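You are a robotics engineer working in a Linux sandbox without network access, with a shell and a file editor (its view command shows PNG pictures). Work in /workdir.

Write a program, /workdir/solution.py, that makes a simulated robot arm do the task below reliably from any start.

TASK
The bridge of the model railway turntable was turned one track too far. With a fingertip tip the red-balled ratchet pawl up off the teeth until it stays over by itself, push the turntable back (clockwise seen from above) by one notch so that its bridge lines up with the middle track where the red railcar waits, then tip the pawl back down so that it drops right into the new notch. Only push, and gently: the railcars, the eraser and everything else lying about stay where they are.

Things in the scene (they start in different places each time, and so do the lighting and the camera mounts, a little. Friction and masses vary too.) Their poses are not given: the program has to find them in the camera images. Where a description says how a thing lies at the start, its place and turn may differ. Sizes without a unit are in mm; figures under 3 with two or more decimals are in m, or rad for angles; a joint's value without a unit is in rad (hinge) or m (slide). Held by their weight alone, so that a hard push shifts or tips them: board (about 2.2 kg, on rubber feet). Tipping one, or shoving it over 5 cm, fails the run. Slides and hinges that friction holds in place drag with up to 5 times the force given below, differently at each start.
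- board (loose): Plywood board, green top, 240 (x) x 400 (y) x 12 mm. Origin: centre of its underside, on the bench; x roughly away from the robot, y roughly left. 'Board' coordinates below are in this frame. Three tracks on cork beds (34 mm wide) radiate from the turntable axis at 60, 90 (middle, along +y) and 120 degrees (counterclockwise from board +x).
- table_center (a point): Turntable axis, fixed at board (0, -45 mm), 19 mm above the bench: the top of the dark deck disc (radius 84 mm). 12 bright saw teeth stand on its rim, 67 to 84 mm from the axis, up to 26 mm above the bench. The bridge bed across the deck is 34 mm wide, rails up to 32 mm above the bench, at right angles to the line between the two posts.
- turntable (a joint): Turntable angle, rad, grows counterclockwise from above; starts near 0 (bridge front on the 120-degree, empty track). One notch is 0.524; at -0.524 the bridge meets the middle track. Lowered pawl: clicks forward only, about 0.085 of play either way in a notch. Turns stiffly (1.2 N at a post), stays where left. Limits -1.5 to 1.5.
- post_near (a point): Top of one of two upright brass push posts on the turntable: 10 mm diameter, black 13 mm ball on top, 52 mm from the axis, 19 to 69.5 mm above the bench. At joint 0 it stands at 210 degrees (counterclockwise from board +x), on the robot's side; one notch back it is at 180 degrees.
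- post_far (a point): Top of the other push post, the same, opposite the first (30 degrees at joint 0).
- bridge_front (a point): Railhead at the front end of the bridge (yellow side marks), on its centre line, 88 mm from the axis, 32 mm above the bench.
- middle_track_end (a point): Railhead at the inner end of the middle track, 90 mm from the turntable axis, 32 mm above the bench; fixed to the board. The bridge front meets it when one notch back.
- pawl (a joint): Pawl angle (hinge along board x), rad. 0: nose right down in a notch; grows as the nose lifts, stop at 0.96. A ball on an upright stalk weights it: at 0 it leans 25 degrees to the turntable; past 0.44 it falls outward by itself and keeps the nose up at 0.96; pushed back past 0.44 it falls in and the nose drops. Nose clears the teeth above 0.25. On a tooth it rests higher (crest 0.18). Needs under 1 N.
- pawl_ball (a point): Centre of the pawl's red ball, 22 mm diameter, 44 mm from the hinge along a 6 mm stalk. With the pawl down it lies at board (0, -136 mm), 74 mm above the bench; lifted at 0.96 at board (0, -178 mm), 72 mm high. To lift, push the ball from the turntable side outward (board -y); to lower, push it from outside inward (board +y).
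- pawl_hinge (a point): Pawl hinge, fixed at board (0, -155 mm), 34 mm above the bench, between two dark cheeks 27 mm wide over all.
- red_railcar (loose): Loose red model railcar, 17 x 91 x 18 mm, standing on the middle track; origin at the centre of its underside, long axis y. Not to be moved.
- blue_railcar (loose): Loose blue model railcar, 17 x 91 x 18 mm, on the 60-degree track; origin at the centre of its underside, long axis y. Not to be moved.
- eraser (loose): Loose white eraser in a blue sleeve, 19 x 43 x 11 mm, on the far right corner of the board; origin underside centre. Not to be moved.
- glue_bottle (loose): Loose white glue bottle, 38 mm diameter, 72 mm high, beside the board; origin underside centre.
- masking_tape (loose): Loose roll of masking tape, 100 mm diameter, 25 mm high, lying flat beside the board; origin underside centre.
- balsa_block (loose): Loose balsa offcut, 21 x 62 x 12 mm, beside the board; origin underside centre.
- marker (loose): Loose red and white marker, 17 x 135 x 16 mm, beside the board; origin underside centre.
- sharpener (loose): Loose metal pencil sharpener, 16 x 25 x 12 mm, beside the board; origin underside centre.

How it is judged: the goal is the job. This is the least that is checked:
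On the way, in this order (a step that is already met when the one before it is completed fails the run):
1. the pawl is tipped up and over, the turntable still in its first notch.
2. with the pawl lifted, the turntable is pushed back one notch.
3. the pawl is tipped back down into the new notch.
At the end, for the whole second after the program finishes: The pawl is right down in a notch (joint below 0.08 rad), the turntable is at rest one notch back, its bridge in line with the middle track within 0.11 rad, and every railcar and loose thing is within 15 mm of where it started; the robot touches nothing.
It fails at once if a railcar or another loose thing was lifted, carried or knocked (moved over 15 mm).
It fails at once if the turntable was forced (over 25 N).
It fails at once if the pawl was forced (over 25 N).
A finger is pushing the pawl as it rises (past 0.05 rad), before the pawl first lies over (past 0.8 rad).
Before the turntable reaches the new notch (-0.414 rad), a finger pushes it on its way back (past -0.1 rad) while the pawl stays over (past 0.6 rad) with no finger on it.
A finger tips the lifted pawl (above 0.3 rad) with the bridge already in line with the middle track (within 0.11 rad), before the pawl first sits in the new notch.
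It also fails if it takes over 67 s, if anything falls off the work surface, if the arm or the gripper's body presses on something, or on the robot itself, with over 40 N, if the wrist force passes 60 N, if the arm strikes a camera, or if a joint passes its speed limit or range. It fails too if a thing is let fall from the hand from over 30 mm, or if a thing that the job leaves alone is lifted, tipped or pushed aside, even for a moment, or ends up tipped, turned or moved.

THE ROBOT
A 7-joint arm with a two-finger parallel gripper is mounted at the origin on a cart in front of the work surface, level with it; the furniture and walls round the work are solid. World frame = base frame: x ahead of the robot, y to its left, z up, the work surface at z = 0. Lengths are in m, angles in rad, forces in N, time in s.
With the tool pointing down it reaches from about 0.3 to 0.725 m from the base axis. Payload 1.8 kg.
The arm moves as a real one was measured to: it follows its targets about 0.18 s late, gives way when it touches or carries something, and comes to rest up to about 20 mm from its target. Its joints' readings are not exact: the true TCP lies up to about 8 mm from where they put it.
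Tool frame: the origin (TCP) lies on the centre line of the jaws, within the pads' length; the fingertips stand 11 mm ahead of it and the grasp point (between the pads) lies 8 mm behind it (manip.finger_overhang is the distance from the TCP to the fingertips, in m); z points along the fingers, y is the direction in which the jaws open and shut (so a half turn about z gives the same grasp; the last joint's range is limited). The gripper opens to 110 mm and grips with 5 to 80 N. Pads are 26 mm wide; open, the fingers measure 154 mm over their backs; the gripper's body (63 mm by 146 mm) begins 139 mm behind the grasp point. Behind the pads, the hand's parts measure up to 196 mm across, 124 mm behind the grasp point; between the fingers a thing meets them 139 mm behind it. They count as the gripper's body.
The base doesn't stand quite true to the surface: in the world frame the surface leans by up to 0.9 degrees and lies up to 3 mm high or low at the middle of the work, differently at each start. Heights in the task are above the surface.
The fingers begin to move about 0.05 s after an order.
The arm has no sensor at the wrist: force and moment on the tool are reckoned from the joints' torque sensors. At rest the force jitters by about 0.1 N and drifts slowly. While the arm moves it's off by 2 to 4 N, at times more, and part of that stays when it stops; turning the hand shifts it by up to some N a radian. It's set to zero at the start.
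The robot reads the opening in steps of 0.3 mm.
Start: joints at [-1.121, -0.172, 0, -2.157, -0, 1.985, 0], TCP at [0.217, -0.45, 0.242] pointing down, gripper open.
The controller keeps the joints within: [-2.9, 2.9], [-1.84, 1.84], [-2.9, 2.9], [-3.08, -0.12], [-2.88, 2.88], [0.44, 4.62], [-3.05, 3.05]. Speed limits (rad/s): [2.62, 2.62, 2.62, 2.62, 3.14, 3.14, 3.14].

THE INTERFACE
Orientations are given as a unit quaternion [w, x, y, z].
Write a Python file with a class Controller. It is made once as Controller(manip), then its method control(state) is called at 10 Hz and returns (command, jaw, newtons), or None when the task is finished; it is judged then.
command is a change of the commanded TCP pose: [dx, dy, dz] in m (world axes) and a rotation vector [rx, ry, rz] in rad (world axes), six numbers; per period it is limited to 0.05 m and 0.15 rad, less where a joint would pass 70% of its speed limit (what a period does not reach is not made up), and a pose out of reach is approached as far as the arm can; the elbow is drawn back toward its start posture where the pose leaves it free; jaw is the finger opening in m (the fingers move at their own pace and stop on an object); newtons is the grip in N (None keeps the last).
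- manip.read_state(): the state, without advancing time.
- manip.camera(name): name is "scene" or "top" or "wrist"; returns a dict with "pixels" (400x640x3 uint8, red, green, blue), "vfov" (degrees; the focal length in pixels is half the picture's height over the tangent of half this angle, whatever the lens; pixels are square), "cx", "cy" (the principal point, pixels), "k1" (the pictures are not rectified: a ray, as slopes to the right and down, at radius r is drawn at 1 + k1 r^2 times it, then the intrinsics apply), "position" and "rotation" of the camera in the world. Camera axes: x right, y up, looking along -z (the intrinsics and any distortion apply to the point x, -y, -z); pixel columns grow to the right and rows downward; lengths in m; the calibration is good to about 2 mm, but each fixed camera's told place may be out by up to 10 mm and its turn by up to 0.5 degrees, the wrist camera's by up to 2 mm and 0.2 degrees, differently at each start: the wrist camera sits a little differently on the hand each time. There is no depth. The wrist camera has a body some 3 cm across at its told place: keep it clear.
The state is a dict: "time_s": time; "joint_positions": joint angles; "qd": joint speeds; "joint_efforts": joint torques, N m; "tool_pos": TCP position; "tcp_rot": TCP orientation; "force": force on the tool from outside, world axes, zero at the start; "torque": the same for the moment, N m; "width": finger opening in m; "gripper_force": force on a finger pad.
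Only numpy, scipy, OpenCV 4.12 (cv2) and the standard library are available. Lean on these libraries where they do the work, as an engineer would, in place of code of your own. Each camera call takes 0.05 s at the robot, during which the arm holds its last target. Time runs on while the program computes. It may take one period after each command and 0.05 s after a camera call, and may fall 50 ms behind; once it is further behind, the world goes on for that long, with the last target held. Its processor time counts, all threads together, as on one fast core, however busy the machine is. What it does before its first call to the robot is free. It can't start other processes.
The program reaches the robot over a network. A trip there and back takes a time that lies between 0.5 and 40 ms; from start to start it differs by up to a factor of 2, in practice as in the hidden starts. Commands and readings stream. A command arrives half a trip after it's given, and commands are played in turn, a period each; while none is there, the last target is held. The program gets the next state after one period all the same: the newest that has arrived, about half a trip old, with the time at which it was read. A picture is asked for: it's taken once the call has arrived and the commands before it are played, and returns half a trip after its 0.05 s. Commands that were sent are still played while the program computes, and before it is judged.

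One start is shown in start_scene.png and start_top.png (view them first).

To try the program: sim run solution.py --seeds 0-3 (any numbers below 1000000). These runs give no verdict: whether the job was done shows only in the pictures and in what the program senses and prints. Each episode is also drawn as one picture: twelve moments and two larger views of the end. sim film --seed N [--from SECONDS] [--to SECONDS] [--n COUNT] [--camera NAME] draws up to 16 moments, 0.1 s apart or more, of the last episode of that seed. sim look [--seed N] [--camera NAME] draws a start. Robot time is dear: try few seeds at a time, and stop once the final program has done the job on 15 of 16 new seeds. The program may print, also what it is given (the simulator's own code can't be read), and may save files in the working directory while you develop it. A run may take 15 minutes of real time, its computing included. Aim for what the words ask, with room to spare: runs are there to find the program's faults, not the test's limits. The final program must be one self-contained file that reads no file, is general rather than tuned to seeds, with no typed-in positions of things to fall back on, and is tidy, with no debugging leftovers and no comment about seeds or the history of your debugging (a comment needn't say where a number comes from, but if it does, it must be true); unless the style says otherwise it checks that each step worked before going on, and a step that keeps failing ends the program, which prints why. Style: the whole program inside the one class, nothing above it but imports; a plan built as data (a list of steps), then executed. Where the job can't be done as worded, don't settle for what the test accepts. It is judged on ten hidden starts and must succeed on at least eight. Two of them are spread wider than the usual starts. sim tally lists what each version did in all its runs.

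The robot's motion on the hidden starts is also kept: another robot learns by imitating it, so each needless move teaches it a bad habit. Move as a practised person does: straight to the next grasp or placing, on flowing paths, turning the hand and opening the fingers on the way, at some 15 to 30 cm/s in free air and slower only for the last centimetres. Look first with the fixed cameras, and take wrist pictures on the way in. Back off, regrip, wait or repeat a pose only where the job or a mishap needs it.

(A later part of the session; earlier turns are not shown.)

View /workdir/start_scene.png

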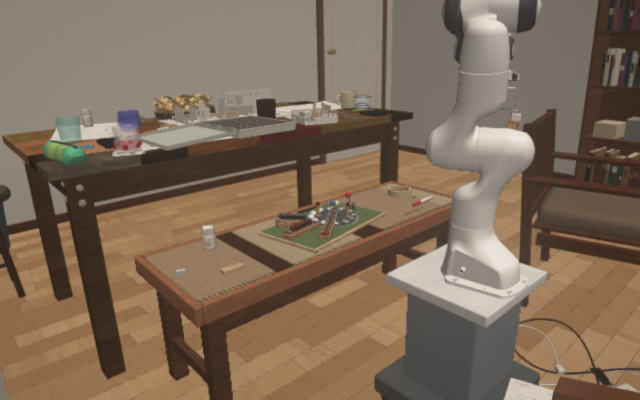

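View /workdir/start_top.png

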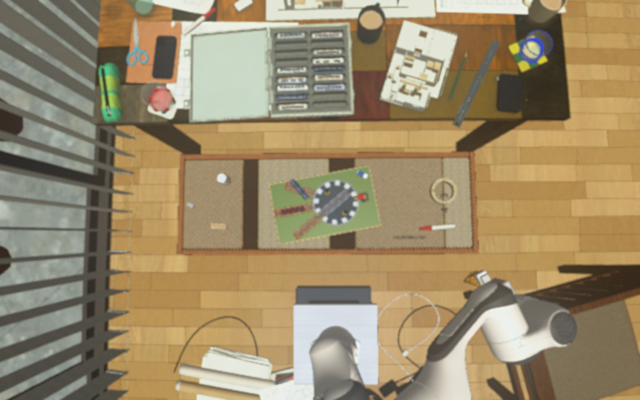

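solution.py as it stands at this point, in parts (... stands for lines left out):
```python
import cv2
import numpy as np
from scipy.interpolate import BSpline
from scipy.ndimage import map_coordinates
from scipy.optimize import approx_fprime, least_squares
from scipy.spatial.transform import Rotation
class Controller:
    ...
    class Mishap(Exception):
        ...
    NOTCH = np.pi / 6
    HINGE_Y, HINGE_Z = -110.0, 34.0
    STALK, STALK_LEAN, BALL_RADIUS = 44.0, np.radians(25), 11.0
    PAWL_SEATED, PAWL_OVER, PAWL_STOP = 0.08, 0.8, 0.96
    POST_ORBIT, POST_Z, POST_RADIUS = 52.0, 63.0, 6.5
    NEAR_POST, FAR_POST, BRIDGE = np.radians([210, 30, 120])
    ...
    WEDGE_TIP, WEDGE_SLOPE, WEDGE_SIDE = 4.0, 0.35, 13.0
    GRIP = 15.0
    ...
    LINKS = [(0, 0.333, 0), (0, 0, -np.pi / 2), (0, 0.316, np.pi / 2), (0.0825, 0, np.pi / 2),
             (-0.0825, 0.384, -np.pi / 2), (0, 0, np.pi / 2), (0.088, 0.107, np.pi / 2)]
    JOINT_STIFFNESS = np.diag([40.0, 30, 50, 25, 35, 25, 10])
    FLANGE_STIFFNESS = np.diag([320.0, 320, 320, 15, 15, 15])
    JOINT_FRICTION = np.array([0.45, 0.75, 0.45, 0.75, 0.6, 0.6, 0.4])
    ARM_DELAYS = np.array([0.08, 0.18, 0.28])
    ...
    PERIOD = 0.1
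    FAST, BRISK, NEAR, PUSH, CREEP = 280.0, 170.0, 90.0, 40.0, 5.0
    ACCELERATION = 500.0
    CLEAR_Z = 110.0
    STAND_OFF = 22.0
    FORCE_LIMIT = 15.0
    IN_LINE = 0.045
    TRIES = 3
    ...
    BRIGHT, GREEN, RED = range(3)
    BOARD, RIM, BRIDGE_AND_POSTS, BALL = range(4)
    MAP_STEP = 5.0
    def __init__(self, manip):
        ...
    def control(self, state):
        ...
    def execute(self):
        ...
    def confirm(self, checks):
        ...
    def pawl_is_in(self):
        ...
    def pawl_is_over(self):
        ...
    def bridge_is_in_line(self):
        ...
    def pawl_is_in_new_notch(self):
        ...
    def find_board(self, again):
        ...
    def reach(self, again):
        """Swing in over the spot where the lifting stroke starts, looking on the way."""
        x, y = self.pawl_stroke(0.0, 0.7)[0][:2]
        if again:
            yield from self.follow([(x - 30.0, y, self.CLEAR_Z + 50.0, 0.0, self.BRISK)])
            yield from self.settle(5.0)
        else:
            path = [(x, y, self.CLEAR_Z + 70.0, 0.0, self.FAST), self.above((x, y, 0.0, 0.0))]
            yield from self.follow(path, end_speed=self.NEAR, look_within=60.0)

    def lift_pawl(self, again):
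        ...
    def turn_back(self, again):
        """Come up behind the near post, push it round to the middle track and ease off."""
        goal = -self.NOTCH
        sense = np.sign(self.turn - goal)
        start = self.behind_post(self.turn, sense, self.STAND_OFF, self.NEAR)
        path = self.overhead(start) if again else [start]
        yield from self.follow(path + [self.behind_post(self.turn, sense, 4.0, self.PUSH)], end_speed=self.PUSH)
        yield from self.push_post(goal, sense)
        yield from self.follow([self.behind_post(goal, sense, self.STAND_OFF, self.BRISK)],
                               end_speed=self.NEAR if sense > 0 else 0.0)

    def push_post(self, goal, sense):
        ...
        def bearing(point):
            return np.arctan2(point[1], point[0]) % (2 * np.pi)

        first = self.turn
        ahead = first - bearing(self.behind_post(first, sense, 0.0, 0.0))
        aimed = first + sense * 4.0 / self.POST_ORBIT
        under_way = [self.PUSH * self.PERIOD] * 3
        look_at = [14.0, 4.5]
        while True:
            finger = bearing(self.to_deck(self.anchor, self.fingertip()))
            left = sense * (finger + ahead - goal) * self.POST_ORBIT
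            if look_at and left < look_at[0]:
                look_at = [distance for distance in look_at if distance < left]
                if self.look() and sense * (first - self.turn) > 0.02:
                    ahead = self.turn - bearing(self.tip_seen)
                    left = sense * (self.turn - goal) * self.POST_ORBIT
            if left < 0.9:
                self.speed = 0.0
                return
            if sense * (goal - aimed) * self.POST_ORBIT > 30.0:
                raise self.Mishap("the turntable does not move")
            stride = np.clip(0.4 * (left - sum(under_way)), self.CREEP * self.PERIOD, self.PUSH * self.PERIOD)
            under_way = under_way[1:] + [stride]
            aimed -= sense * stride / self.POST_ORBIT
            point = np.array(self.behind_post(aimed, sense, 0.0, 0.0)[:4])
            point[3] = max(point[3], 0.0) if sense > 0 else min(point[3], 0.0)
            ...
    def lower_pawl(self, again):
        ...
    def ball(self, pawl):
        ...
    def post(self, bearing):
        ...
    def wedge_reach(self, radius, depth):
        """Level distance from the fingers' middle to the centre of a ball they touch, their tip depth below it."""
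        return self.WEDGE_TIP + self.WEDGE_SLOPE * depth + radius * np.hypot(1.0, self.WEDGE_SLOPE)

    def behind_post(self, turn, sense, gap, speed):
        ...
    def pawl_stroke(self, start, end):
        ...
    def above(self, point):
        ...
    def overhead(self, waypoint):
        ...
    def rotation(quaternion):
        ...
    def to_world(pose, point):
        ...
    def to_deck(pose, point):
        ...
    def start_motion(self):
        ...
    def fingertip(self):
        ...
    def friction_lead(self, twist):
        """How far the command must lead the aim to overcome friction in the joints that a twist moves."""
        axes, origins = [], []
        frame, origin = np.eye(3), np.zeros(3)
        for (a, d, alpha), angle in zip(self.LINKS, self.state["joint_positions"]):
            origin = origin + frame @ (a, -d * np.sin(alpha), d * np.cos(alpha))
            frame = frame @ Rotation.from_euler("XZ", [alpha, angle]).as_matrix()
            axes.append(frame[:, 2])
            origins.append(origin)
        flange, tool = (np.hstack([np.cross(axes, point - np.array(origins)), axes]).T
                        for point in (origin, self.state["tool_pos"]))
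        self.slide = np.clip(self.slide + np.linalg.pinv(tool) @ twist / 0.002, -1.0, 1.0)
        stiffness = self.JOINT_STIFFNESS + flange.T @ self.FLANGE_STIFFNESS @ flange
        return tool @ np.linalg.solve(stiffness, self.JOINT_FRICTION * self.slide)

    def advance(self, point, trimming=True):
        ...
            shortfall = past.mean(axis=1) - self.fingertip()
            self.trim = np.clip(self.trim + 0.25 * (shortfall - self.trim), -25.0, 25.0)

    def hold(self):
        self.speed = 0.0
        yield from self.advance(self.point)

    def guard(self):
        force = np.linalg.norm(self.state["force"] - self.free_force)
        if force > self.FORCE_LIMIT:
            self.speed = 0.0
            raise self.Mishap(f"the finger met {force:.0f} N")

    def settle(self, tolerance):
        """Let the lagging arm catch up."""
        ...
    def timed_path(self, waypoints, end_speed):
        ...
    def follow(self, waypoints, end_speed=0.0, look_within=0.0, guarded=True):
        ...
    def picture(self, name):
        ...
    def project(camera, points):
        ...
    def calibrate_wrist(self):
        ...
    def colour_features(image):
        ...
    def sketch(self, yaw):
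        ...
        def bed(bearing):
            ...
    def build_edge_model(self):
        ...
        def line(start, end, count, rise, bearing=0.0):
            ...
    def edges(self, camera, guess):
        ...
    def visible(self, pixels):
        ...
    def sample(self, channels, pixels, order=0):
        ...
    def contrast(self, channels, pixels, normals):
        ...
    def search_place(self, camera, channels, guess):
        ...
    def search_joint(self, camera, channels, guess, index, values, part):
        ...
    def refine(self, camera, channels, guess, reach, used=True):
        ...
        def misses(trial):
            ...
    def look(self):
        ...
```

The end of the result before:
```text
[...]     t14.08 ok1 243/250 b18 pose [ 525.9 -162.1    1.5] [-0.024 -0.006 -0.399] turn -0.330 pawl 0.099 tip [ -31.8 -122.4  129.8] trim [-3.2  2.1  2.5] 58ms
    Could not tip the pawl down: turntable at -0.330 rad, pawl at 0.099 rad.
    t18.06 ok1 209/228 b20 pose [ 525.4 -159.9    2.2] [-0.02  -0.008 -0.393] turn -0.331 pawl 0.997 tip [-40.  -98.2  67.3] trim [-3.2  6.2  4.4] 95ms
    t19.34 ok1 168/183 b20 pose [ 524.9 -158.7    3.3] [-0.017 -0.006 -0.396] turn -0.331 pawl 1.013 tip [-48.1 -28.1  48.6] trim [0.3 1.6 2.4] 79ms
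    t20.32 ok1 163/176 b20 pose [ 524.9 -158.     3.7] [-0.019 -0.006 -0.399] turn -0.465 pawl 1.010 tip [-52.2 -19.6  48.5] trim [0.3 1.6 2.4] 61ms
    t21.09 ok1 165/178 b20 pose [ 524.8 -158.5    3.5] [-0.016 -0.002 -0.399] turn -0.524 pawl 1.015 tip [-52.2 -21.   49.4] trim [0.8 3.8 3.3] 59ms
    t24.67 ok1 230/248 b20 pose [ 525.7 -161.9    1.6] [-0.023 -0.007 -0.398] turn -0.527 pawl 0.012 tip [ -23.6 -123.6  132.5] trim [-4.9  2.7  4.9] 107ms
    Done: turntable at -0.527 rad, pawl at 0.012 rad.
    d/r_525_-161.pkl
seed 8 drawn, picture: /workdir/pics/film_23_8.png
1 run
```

```bash
cd /workdir; python3 - <<'E'
s=open('solution.py').read()
def rep(a,b):
    global s
    assert s.count(a)==1,a
    s=s.replace(a,b)
rep('''        path = self.overhead(start) if again else [start]
''','''        detour = again and np.linalg.norm(self.point[:3] - start[:3]) > self.STAND_OFF
        path = self.overhead(start) if detour else [start]
''')
rep("self.CLEAR_Z + 70.0, 0.0, self.FAST), self.above((x, y, 0.0, 0.0))]","self.CLEAR_Z + 70.0, 0.0, self.FAST), (x, y, self.CLEAR_Z, 0.0, self.NEAR)]")
rep('''            point[3] = max(''','''            # The hand stops turning once it is square to the board.
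            point[3] = max(''')
rep('''        self.slide = np.clip(''','''        # Each joint's direction of sliding, from -1 to 1, reverses over a few thousandths of a radian.
        self.slide = np.clip(''')
rep('''        """Level distance from the fingers' middle to the centre of a ball they touch, their tip depth below it."""''','''        """Level distance from the fingertip to a ball that the fingers touch, its centre depth above the tip."""''')
rep('''    def guard(self):
''','''    def guard(self):
        """Stop if the force has grown too much since the move began."""
''')
open('solution.py','w').write(s)
E
awk 'length>120' solution.py; sed -n 395,600p solution.py; sim run solution.py --seeds 100-107
```

```text
                look_within = 0.0
                self.look()
        self.speed = end_speed

    # ------------------------------------------------------------------ cameras

    def picture(self, name):
        camera = dict(self.manip.camera(name))
        camera["position"] = 1000 * np.asarray(camera["position"])
        camera["axes"] = self.rotation(camera["rotation"]).as_matrix()
        camera["focal"] = len(camera["pixels"]) / 2 / np.tan(np.radians(camera["vfov"]) / 2)
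        return camera

    @staticmethod
    def project(camera, points):
        local = (points - camera["position"]) @ camera["axes"]
        slopes = local[..., :2] * (1, -1) / -local[..., 2:]
        slopes *= 1 + camera["k1"] * (slopes ** 2).sum(axis=-1, keepdims=True)
        return slopes * camera["focal"] + (camera["cx"], camera["cy"])

    def calibrate_wrist(self):
        """Find where the fingertip is to the wrist camera, and what the shut fingers hide."""
        camera = self.picture("wrist")
        tip = self.fingertip()
        self.tip_in_camera = (tip - camera["position"]) @ camera["axes"]
        back = 150.0
        half = self.WEDGE_TIP + self.WEDGE_SLOPE * back
        wedge = [(self.WEDGE_SIDE, y, z) for y, z in
                 ((-half, -back), (-self.WEDGE_TIP, 0), (self.WEDGE_TIP, 0), (half, -back))]
        outline = self.project(camera, tip + self.aim_hand.apply(wedge)).astype(np.int32)
        free = np.ones(camera["pixels"].shape[:2], np.uint8)
        cv2.fillConvexPoly(free, outline, 0)
        free[int(0.85 * len(free)):] = 0
        self.free_view = cv2.erode(free, np.ones((17, 17)), borderValue=0)

    @staticmethod
    def colour_features(image):
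        """Log colour ratios and brightness, which a tinted light only offsets."""
        red, green, blue = cv2.split(np.log(image.astype(np.float32) + 10))
        return cv2.merge([4 * (green - red), 2 * (green - blue), green])

    def sketch(self, yaw):
        """The board from above, in rough colours, centred on the turntable axis."""
        span = np.arange(-34, 35) * self.MAP_STEP
        spot = (span + 1j * span[:, None]) * np.exp(-1j * yaw)

        def bed(bearing):
            return np.abs((spot * np.exp(-1j * bearing)).imag) < 17

        tracks = bed(np.pi / 3) | bed(np.pi / 2) | bed(2 * np.pi / 3)
        image = np.full(spot.shape + (3,), (165, 140, 100))
        for area, colour in (
                ((np.abs(spot.real) < 120) & (np.abs(spot.imag - 45) < 200), (135, 165, 95)),
                (tracks & (spot.imag > 0), (150, 115, 85)),
                (np.abs(spot) < 88, (85, 92, 95)),
                ((np.abs(spot) > 67) & (np.abs(spot) < 84), (150, 150, 150)),
                (bed(self.BRIDGE) & (np.abs(spot) < 88), (140, 135, 130)),
                (np.abs(spot - 1j * self.ball(0.0)[1]) < self.BALL_RADIUS, (230, 40, 30))):
            image[area] = colour
        return image

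    def build_edge_model(self):
        """Points on the board's edges, each with the direction in which its channel rises."""
        def line(start, end, count, rise, bearing=0.0):
            turn = Rotation.from_euler("z", bearing)
            points = np.linspace(start, end, count + 2)[1:-1]
            return turn.apply(points), turn.apply(np.tile(rise, (count, 1)))

        board = [line((117, -152, 12), (117, 60, 12), 20, (-1, 0, 0)),
                 line((-117, -152, 12), (-117, 100, 12), 20, (1, 0, 0)),
                 line((-117, -152, 12), (117, -152, 12), 20, (0, 1, 0))]
        bridge = [line((-60, 17 * side, 24), (55, 17 * side, 24), 12, (0, -side, 0), self.BRIDGE)
                  for side in (-1, 1)]
        rim = []
        for gap in np.arange(12) * self.NOTCH:
            tooth = gap + self.NOTCH / 2
            if abs(gap - self.BRIDGE) > self.NOTCH / 2:
                rim.append(line((84, -6, 19), (84, 6, 19), 3, (1, 0, 0), gap))
            if abs(tooth - self.BRIDGE) > self.NOTCH:
                rim += [line((66.4, -9.4, 25.2), (66.4, 9.4, 20), 3, (1, 0, 0), tooth),
                        line((66.4, -9.4, 25.2), (83, -9.4, 25.2), 3, (0, 1, 0), tooth),
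                        line((66.4, 9.4, 20), (83, 9.4, 20), 3, (0, -1, 0), tooth)]
        board, rim, bridge = (np.concatenate(lines, axis=1) for lines in (board, rim, bridge))
        self.board_edges, self.rotor_edges = board, np.concatenate([rim, bridge], axis=1)
        angles = np.linspace(0, 2 * np.pi, 20, endpoint=False)
        self.circle = np.c_[np.cos(angles), np.sin(angles)]
        counts = [len(board[0]), len(rim[0]), len(bridge[0]) + 2 * len(angles), len(angles)]
        self.edge_part = np.repeat([self.BOARD, self.RIM, self.BRIDGE_AND_POSTS, self.BALL], counts)
        self.edge_channel = np.repeat([self.GREEN, self.BRIGHT, self.BRIGHT, self.RED], counts)

    def edges(self, camera, guess):
        """Pixels and unit normals of the model's edges for (board pose, turntable, pawl)."""
        turn, pawl = guess[6:]
        axes = Rotation.from_euler("xyz", guess[3:6]).as_matrix()
        eye = (camera["position"] - guess[:3]) @ axes
        pieces = [self.board_edges, self.rotor_edges @ Rotation.from_rotvec([0, 0, turn]).as_matrix().T]
        for centre, radius, rise in ((self.post(self.NEAR_POST + turn), self.POST_RADIUS, 1),
                                     (self.post(self.FAR_POST + turn), self.POST_RADIUS, 1),
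                                     (self.ball(pawl), self.BALL_RADIUS, -1)):
            x, y, z = eye - centre
            across = np.array([[z, 0, -x], [-x * y, x * x + z * z, -y * z]])
            outward = self.circle @ (across / np.linalg.norm(across, axis=1, keepdims=True))
            pieces.append([centre + radius * outward, rise * outward])
        points, rises = np.concatenate(pieces, axis=1)
        pixels, beside = self.project(camera, np.array([points, points + rises]) @ axes.T + guess[:3])
        return pixels, (beside - pixels) / np.linalg.norm(beside - pixels, axis=1, keepdims=True)

    def visible(self, pixels):
        return map_coordinates(self.free_view, [pixels[..., 1], pixels[..., 0]], order=0) > 0

    def sample(self, channels, pixels, order=0):
        """Each edge's channel at pixels shaped (..., edge, 2)."""
        layer = np.broadcast_to(self.edge_channel, pixels.shape[:-1])
        return map_coordinates(channels, [layer, pixels[..., 1], pixels[..., 0]], order=order)

    def contrast(self, channels, pixels, normals):
        """How much each visible edge looks like one, within a few pixels."""
        step = self.sample(channels, pixels + 3 * normals) - self.sample(channels, pixels - 3 * normals)
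        return np.clip(step, -0.3, 0.3) * self.visible(pixels)

    def search_place(self, camera, channels, guess):
        """Shift a guess over the bench to where the edges match best."""
        pixels, normals = self.edges(camera, guess)
        span = np.arange(-36.0, 37.0, 3.0)
        moves = np.array([(x, y, 0.0) for x in span for y in span])
        shifts = self.project(camera, guess[:3] + moves) - self.project(camera, guess[:3])
        scores = self.contrast(channels, pixels + shifts[:, None], normals).sum(axis=1)
        return np.r_[guess[:3] + moves[scores.argmax()], guess[3:]]

    def search_joint(self, camera, channels, guess, index, values, part):
        """Give one entry of a guess the value at which a part's edges match best."""
        trials = np.tile(guess, (len(values), 1))
        trials[:, index] = values
        pixels, normals = np.stack([self.edges(camera, trial) for trial in trials], axis=1)
        return trials[self.contrast(channels, pixels, normals)[:, self.edge_part == part].sum(axis=1).argmax()]

    def refine(self, camera, channels, guess, reach, used=True):
        """Fit the model to the edges found within reach pixels; tell which edges agree and which show."""
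        pixels, normals = self.edges(camera, guess)
        offsets = np.arange(-reach, reach + 0.1, 0.25)
        profiles = self.sample(channels, pixels + offsets[:, None, None] * normals, order=1)
        steps = profiles[8:] - profiles[:-8]
        best = steps.argmax(axis=0)
        shown = self.visible(pixels) & used
        found = shown & (steps.max(axis=0) > 0.08) & (best > 0) & (best < len(steps) - 1)
        targets = pixels + offsets[best + 4, None] * normals

        def misses(trial):
            return ((self.edges(camera, trial)[0] - targets) * normals).sum(axis=1)

        # A linear fit, held weakly to the guess, to a level board and to its yaw as last seen.
        scale = np.array([1.0] * 3 + [0.01] * 5)
        slopes = approx_fprime(guess, misses, 1e-4 * scale) * scale
        holds = np.array([1.0, 1.0, 1.5 if self.seen else 0.0])
        tilt_and_yaw = (guess[3:6] - (0.0, 0.0, self.pose[5])) / scale[3:6]
        matrix = np.vstack([slopes[found], 0.02 * np.eye(8), holds[:, None] * np.eye(8)[3:6]])
        start = np.r_[misses(guess)[found], np.zeros(8), holds * tilt_and_yaw]
        change = least_squares(lambda x: start + matrix @ x, np.linalg.lstsq(matrix, -start, rcond=None)[0],
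                               lambda x: matrix.copy(), loss="soft_l1", f_scale=0.4, xtol=1e-2, max_nfev=20).x
        guess = guess + change * scale
        return guess, found & (np.abs(misses(guess)) < 1.2), shown

    def look(self):
        """Measure the board's pose and both joints from a wrist picture; tell whether that worked."""
        camera = self.picture("wrist")
        image = cv2.GaussianBlur(camera["pixels"].astype(np.float32), (0, 0), 0.7)
        red, green, blue = cv2.split(image / image.mean())
        channels = np.array([(red + green + blue) / 3, 4 * (green - red), 0.6 * (red - 2 * green)])
        guess = np.r_[self.pose, self.turn, self.pawl]
        if not self.seen:
            guess = self.search_place(camera, channels, guess)

        # The rim repeats at every notch: fit it first, then let bridge and posts tell which notch.
        within_notch = guess[6] + self.NOTCH * np.linspace(-0.5, 0.5, 13)
        guess = self.search_joint(camera, channels, guess, 6, within_notch, self.RIM)
        for reach in (5,) if self.seen else (9, 5):
            guess, _, _ = self.refine(camera, channels, guess, reach, np.isin(self.edge_part, (self.BOARD, self.RIM)))
        notches = guess[6] + self.NOTCH * np.arange(-2, 3)
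        guess = self.search_joint(camera, channels, guess, 6, notches, self.BRIDGE_AND_POSTS)
        guess = self.search_joint(camera, channels, guess, 7, np.linspace(0, self.PAWL_STOP, 17), self.BALL)
        for reach in (4, 3):
            guess, agree, shown = self.refine(camera, channels, guess, reach)

        agreeing, showing = (np.bincount(self.edge_part, weights=edges) for edges in (agree, shown))
        self.seen = bool(np.all(agreeing >= np.maximum(showing * (0.25, 0.6, 0.5, 0.5), (5, 30, 15, 5))))
        if self.seen:
            self.pose, (self.turn, self.pawl) = guess[:6], guess[6:]
            self.tip_seen = self.to_deck(self.pose, camera["position"] + camera["axes"] @ self.tip_in_camera)
        return self.seen
seed 100: ran (13.89 s, 0.29 s of it while the program computed)
  peaks (forces smoothed over 0.04 s; joint_speed as a share of its limit): {'wrist_N': 5.0, 'joint_speed': 0.28}
  printed:
    Done: turntable at -0.542 rad, pawl at 0.016 rad.
seed 101: ran (13.91 s, 0.31 s of it while the program computed)
  peaks (forces smoothed over 0.04 s; joint_speed as a share of its limit): {'wrist_N': 6.88, 'joint_speed': 0.29}
  printed:
    Done: turntable at -0.526 rad, pawl at 0.021 rad.
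seed 102: ran (14.31 s, 0.32 s of it while the program computed)
  peaks (forces smoothed over 0.04 s; joint_speed as a share of its limit): {'wrist_N': 6.27, 'joint_speed': 0.28}
  printed:
    Done: turntable at -0.531 rad, pawl at 0.018 rad.
seed 103: ran (13.88 s, 0.35 s of it while the program computed)
  peaks (forces smoothed over 0.04 s; joint_speed as a share of its limit): {'wrist_N': 6.88, 'joint_speed': 0.29}
  printed:
    Done: turntable at -0.505 rad, pawl at 0.016 rad.
seed 104: ran (13.57 s, 0.28 s of it while the program computed)
  peaks (forces smoothed over 0.04 s; joint_speed as a share of its limit): {'wrist_N': 4.23, 'joint_speed': 0.27}
  printed:
    Done: turntable at -0.539 rad, pawl at 0.024 rad.
seed 105: ran (14.22 s, 0.33 s of it while the program computed)
  peaks (forces smoothed over 0.04 s; joint_speed as a share of its limit): {'wrist_N': 3.92, 'joint_speed': 0.27}
  printed:
    Done: turntable at -0.529 rad, pawl at 0.013 rad.
seed 106: ran (13.4 s, 0.32 s of it while the program computed)
  peaks (forces smoothed over 0.04 s; joint_speed as a share of its limit): {'wrist_N': 5.53, 'joint_speed': 0.3}
  printed:
    Done: turntable at -0.514 rad, pawl at 0.017 rad.
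seed 107: ran (13.15 s, 0.22 s of it while the program computed)
  peaks (forces smoothed over 0.04 s; joint_speed as a share of its limit): {'wrist_N': 2.32, 'joint_speed': 0.3}
  printed:
    Done: turntable at -0.521 rad, pawl at 0.017 rad.
seed 100 drawn, picture: /workdir/pics/film_31_100.png
seed 101 drawn, picture: /workdir/pics/film_31_101.png
seed 102 drawn, picture: /workdir/pics/film_31_102.png
seed 103 drawn, picture: /workdir/pics/film_31_103.png
seed 104 drawn, picture: /workdir/pics/film_31_104.png
seed 105 drawn, picture: /workdir/pics/film_31_105.png
seed 106 drawn, picture: /workdir/pics/film_31_106.png
seed 107 drawn, picture: /workdir/pics/film_31_107.png
8 run
```

```bash
cd /workdir; sim film --seed 103 --from 4 --to 12.5 --n 16 --camera wrist
```

View /workdir/pics/film_31_103.png

```text
picture: /workdir/pics/part_0_103.png
```

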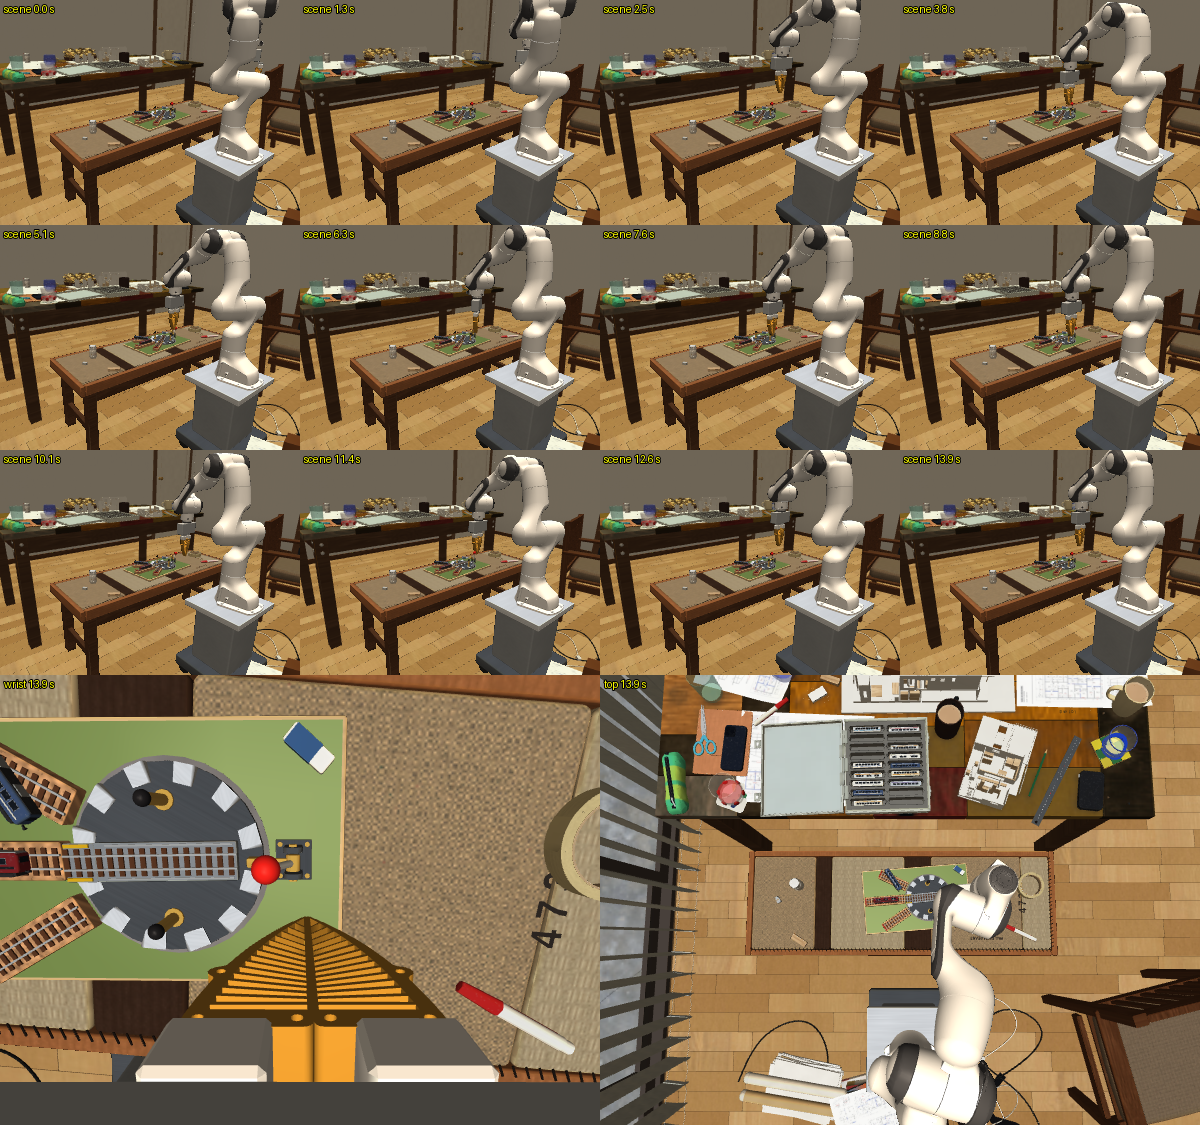

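View /workdir/pics/part_0_103.png

```bash
cd /workdir; sim run solution.py --seeds 108-115 | grep -v drawn; python3 -c "
import cv2,glob,numpy as np
o=[cv2.imread(glob.glob('pics/film_*_%d.png'%s)[0])[690:1010,0:480] for s in range(100,116)]
cv2.imwrite('a.png',np.vstack([np.hstack(o[i:i+4]) for i in range(0,16,4)]))"; sim tally | tail -8
```

View /workdir/a.png

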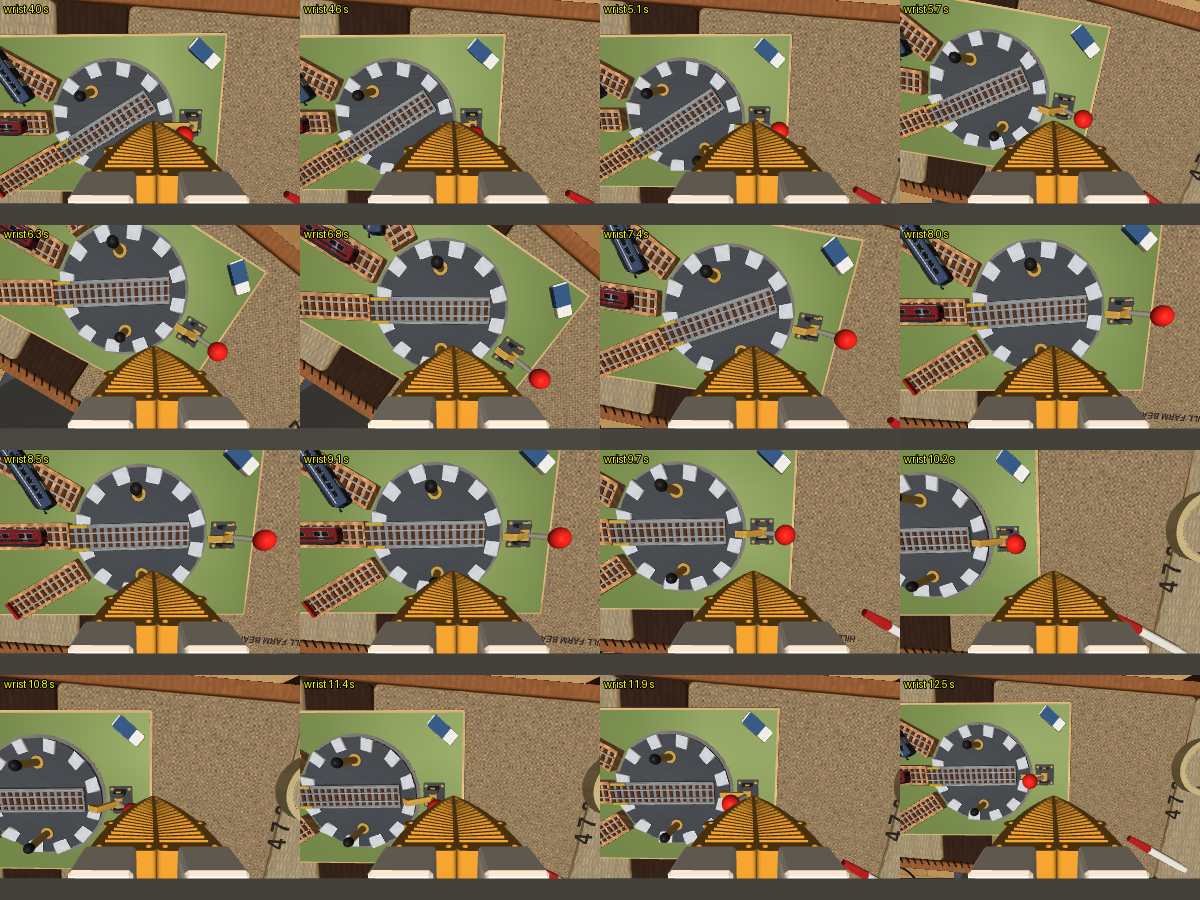

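```text
seed 108: ran (13.32 s, 0.31 s of it while the program computed)
  peaks (forces smoothed over 0.04 s; joint_speed as a share of its limit): {'wrist_N': 5.39, 'joint_speed': 0.3}
  printed:
    Done: turntable at -0.523 rad, pawl at 0.016 rad.
seed 109: ran (14.2 s, 0.37 s of it while the program computed)
  peaks (forces smoothed over 0.04 s; joint_speed as a share of its limit): {'wrist_N': 5.61, 'joint_speed': 0.28}
  printed:
    Done: turntable at -0.525 rad, pawl at 0.014 rad.
seed 110: ran (13.52 s, 0.33 s of it while the program computed)
  peaks (forces smoothed over 0.04 s; joint_speed as a share of its limit): {'wrist_N': 6.97, 'joint_speed': 0.29}
  printed:
    Done: turntable at -0.509 rad, pawl at 0.025 rad.
seed 111: ran (13.41 s, 0.28 s of it while the program computed)
  peaks (forces smoothed over 0.04 s; joint_speed as a share of its limit): {'wrist_N': 3.56, 'joint_speed': 0.3}
  printed:
    Done: turntable at -0.515 rad, pawl at 0.021 rad.
seed 112: ran (13.82 s, 0.31 s of it while the program computed)
  peaks (forces smoothed over 0.04 s; joint_speed as a share of its limit): {'wrist_N': 3.99, 'joint_speed': 0.28}
  printed:
    Done: turntable at -0.534 rad, pawl at 0.014 rad.
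seed 113: ran (13.11 s, 0.31 s of it while the program computed)
  peaks (forces smoothed over 0.04 s; joint_speed as a share of its limit): {'wrist_N': 2.81, 'joint_speed': 0.29}
  printed:
    Done: turntable at -0.517 rad, pawl at 0.012 rad.
seed 114: ran (13.72 s, 0.33 s of it while the program computed)
  peaks (forces smoothed over 0.04 s; joint_speed as a share of its limit): {'wrist_N': 3.83, 'joint_speed': 0.3}
  printed:
    Done: turntable at -0.531 rad, pawl at 0.021 rad.
seed 115: ran (13.34 s, 0.24 s of it while the program computed)
  peaks (forces smoothed over 0.04 s; joint_speed as a share of its limit): {'wrist_N': 4.69, 'joint_speed': 0.3}
  printed:
    Done: turntable at -0.524 rad, pawl at 0.016 rad.
8 run
version 2, probe2.py: 2 runs, on seeds 1-2; peak wrist force 1 N, highest fall 0 mm, largest shift of a thing to be left alone 0 mm
version 3, dev.py: 1 runs, on seeds 0; peak wrist force 7 N, highest fall 0 mm, largest shift of a thing to be left alone 0 mm
version 4, dev.py: 4 runs, on seeds 1-4; peak wrist force 19 N, highest fall 0 mm, largest shift of a thing to be left alone 145 mm
version 5, dev.py: 2 runs, on seeds 1-2; peak wrist force 6 N, highest fall 0 mm, largest shift of a thing to be left alone 0 mm
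version 6, dev.py: 4 runs, on seeds 3-6; peak wrist force 5 N, highest fall 0 mm, largest shift of a thing to be left alone 0 mm
version 7, dev.py: 1 runs, on seeds 7; peak wrist force 5 N, highest fall 0 mm, largest shift of a thing to be left alone 0 mm
version 8, dev.py: 1 runs, on seeds 8; peak wrist force 5 N, highest fall 0 mm, largest shift of a thing to be left alone 0 mm
version 9, solution.py as it stands: 16 runs, on seeds 100-115; peak wrist force 7 N, highest fall 0 mm, largest shift of a thing to be left alone 0 mm
```

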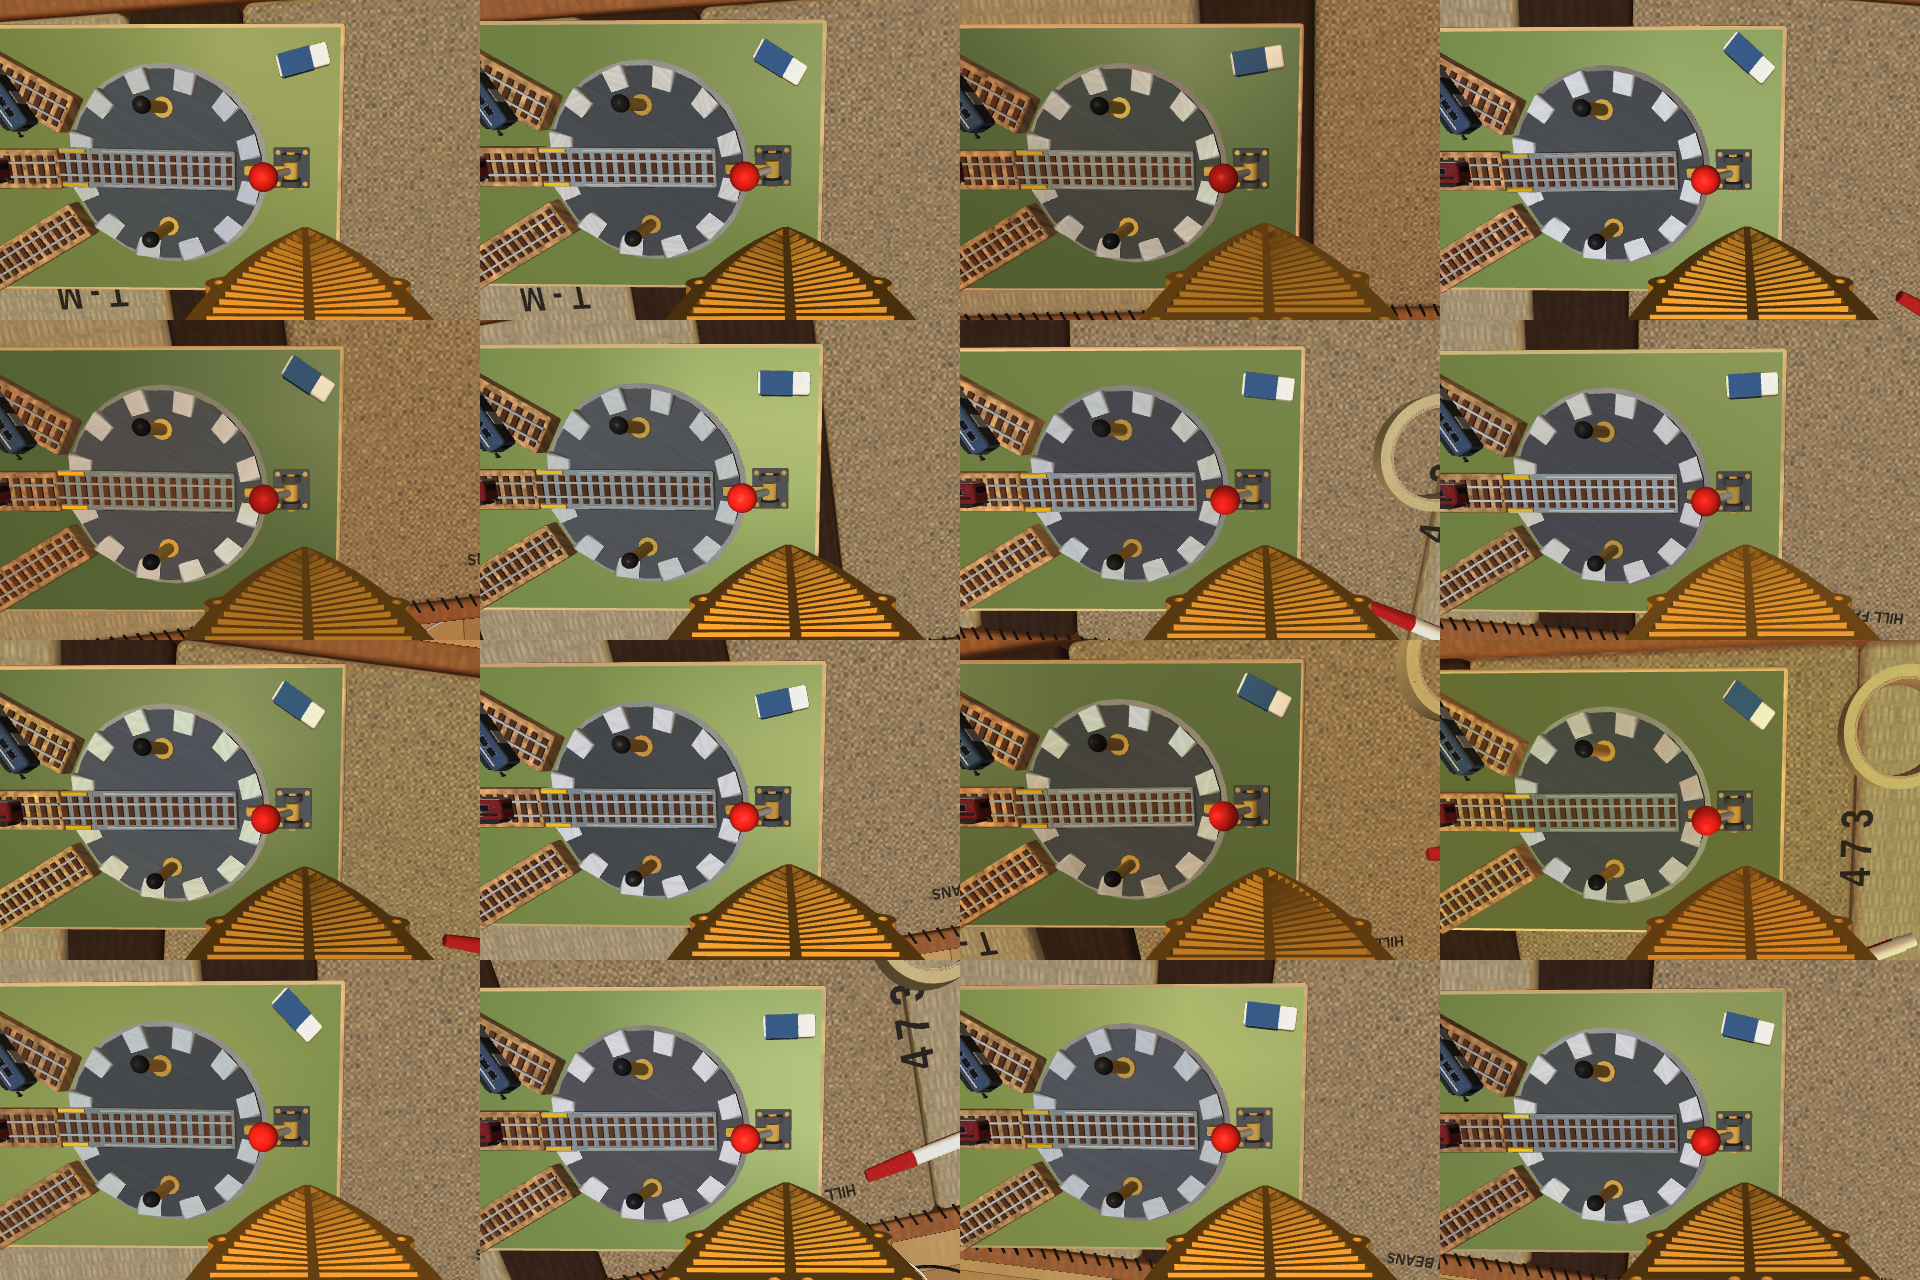

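```bash
cd /workdir; python3 -c "
import cv2,numpy as np
o=[cv2.imread('pics/film_15_%d.png'%s)[675:] for s in range(1,5)]
cv2.imwrite('a.png',np.vstack(o))"; mkdir -p scratch; mv cal.py dev.py f1.py f2.py fr.py geo.py idn*.py mkdev.py off*.py probe*.py show.py twin.py d b.png scratch/; rm -rf __pycache__; ls
```

View /workdir/a.png

```text
a.png
pics
scratch
solution.py
start_scene.png
start_top.png
```

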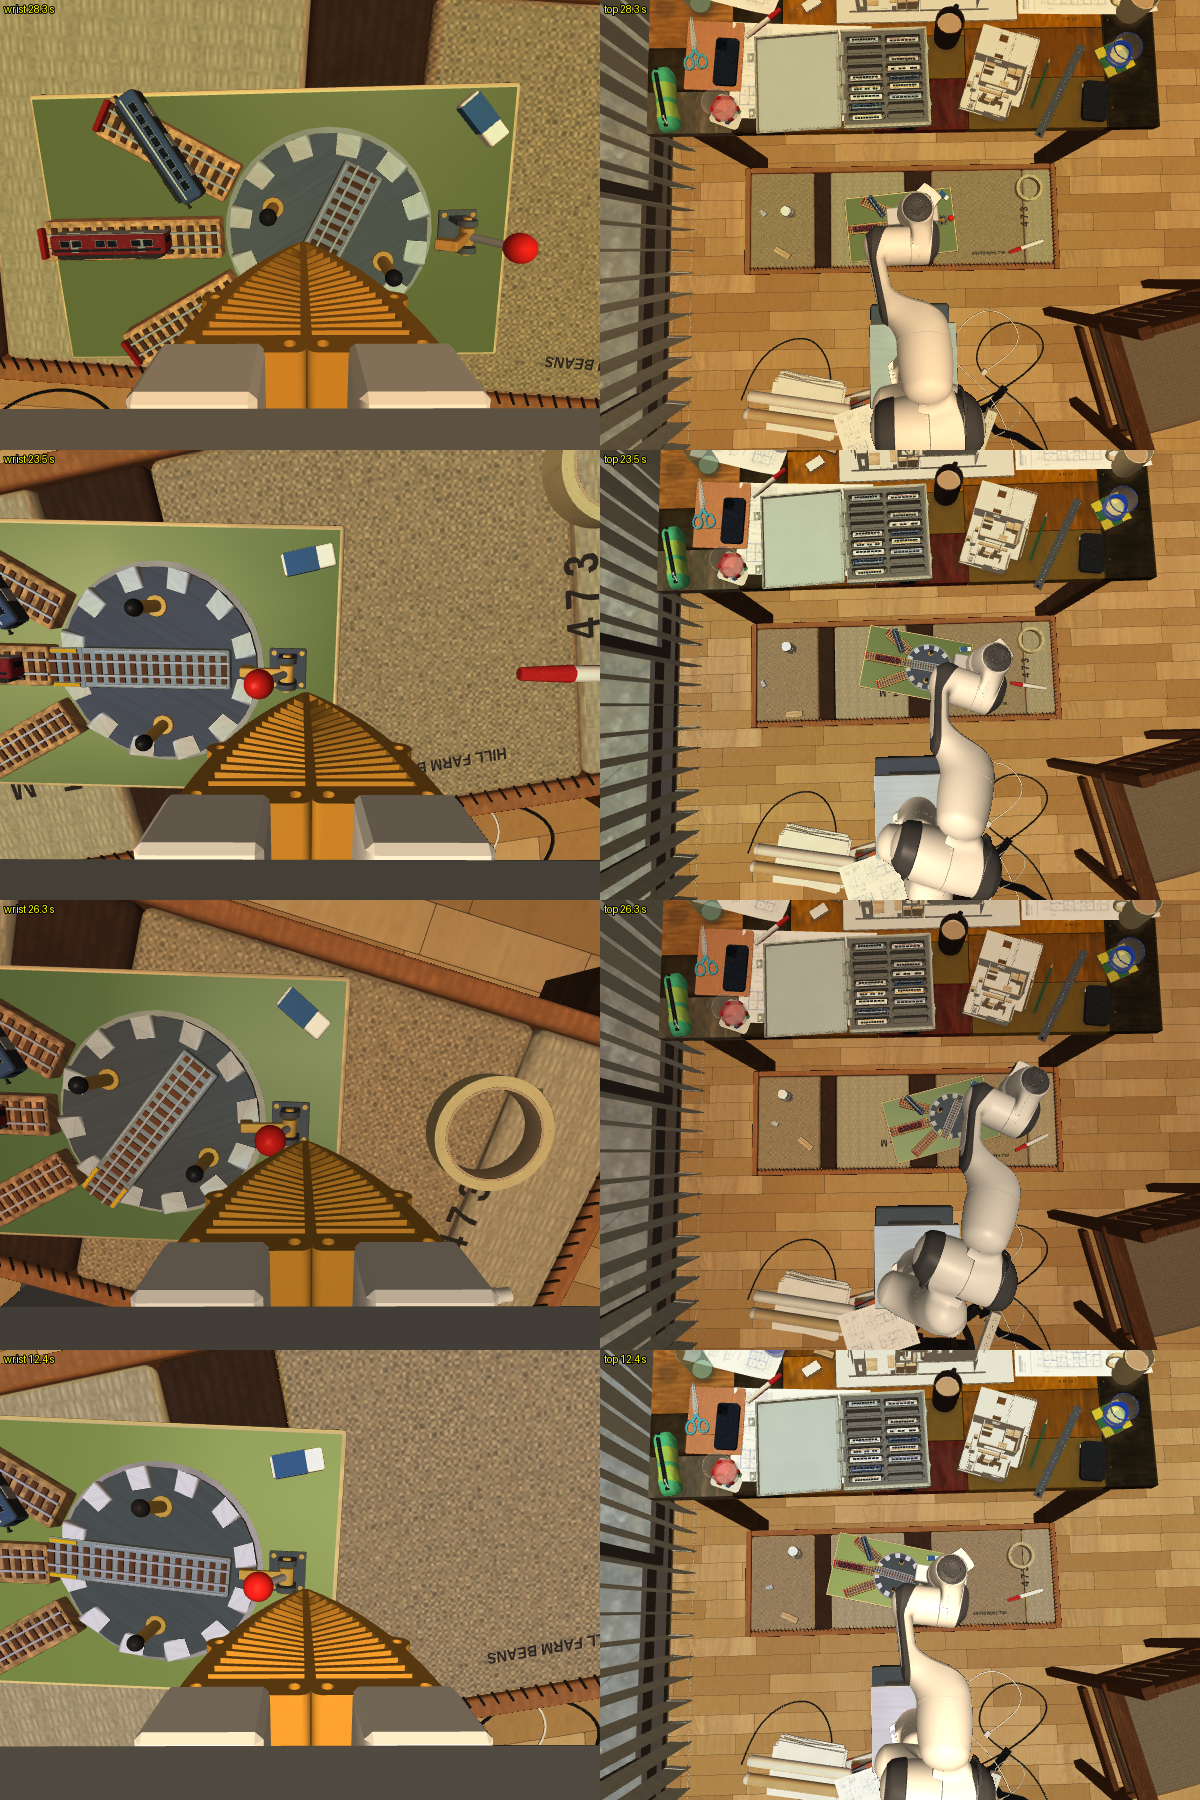

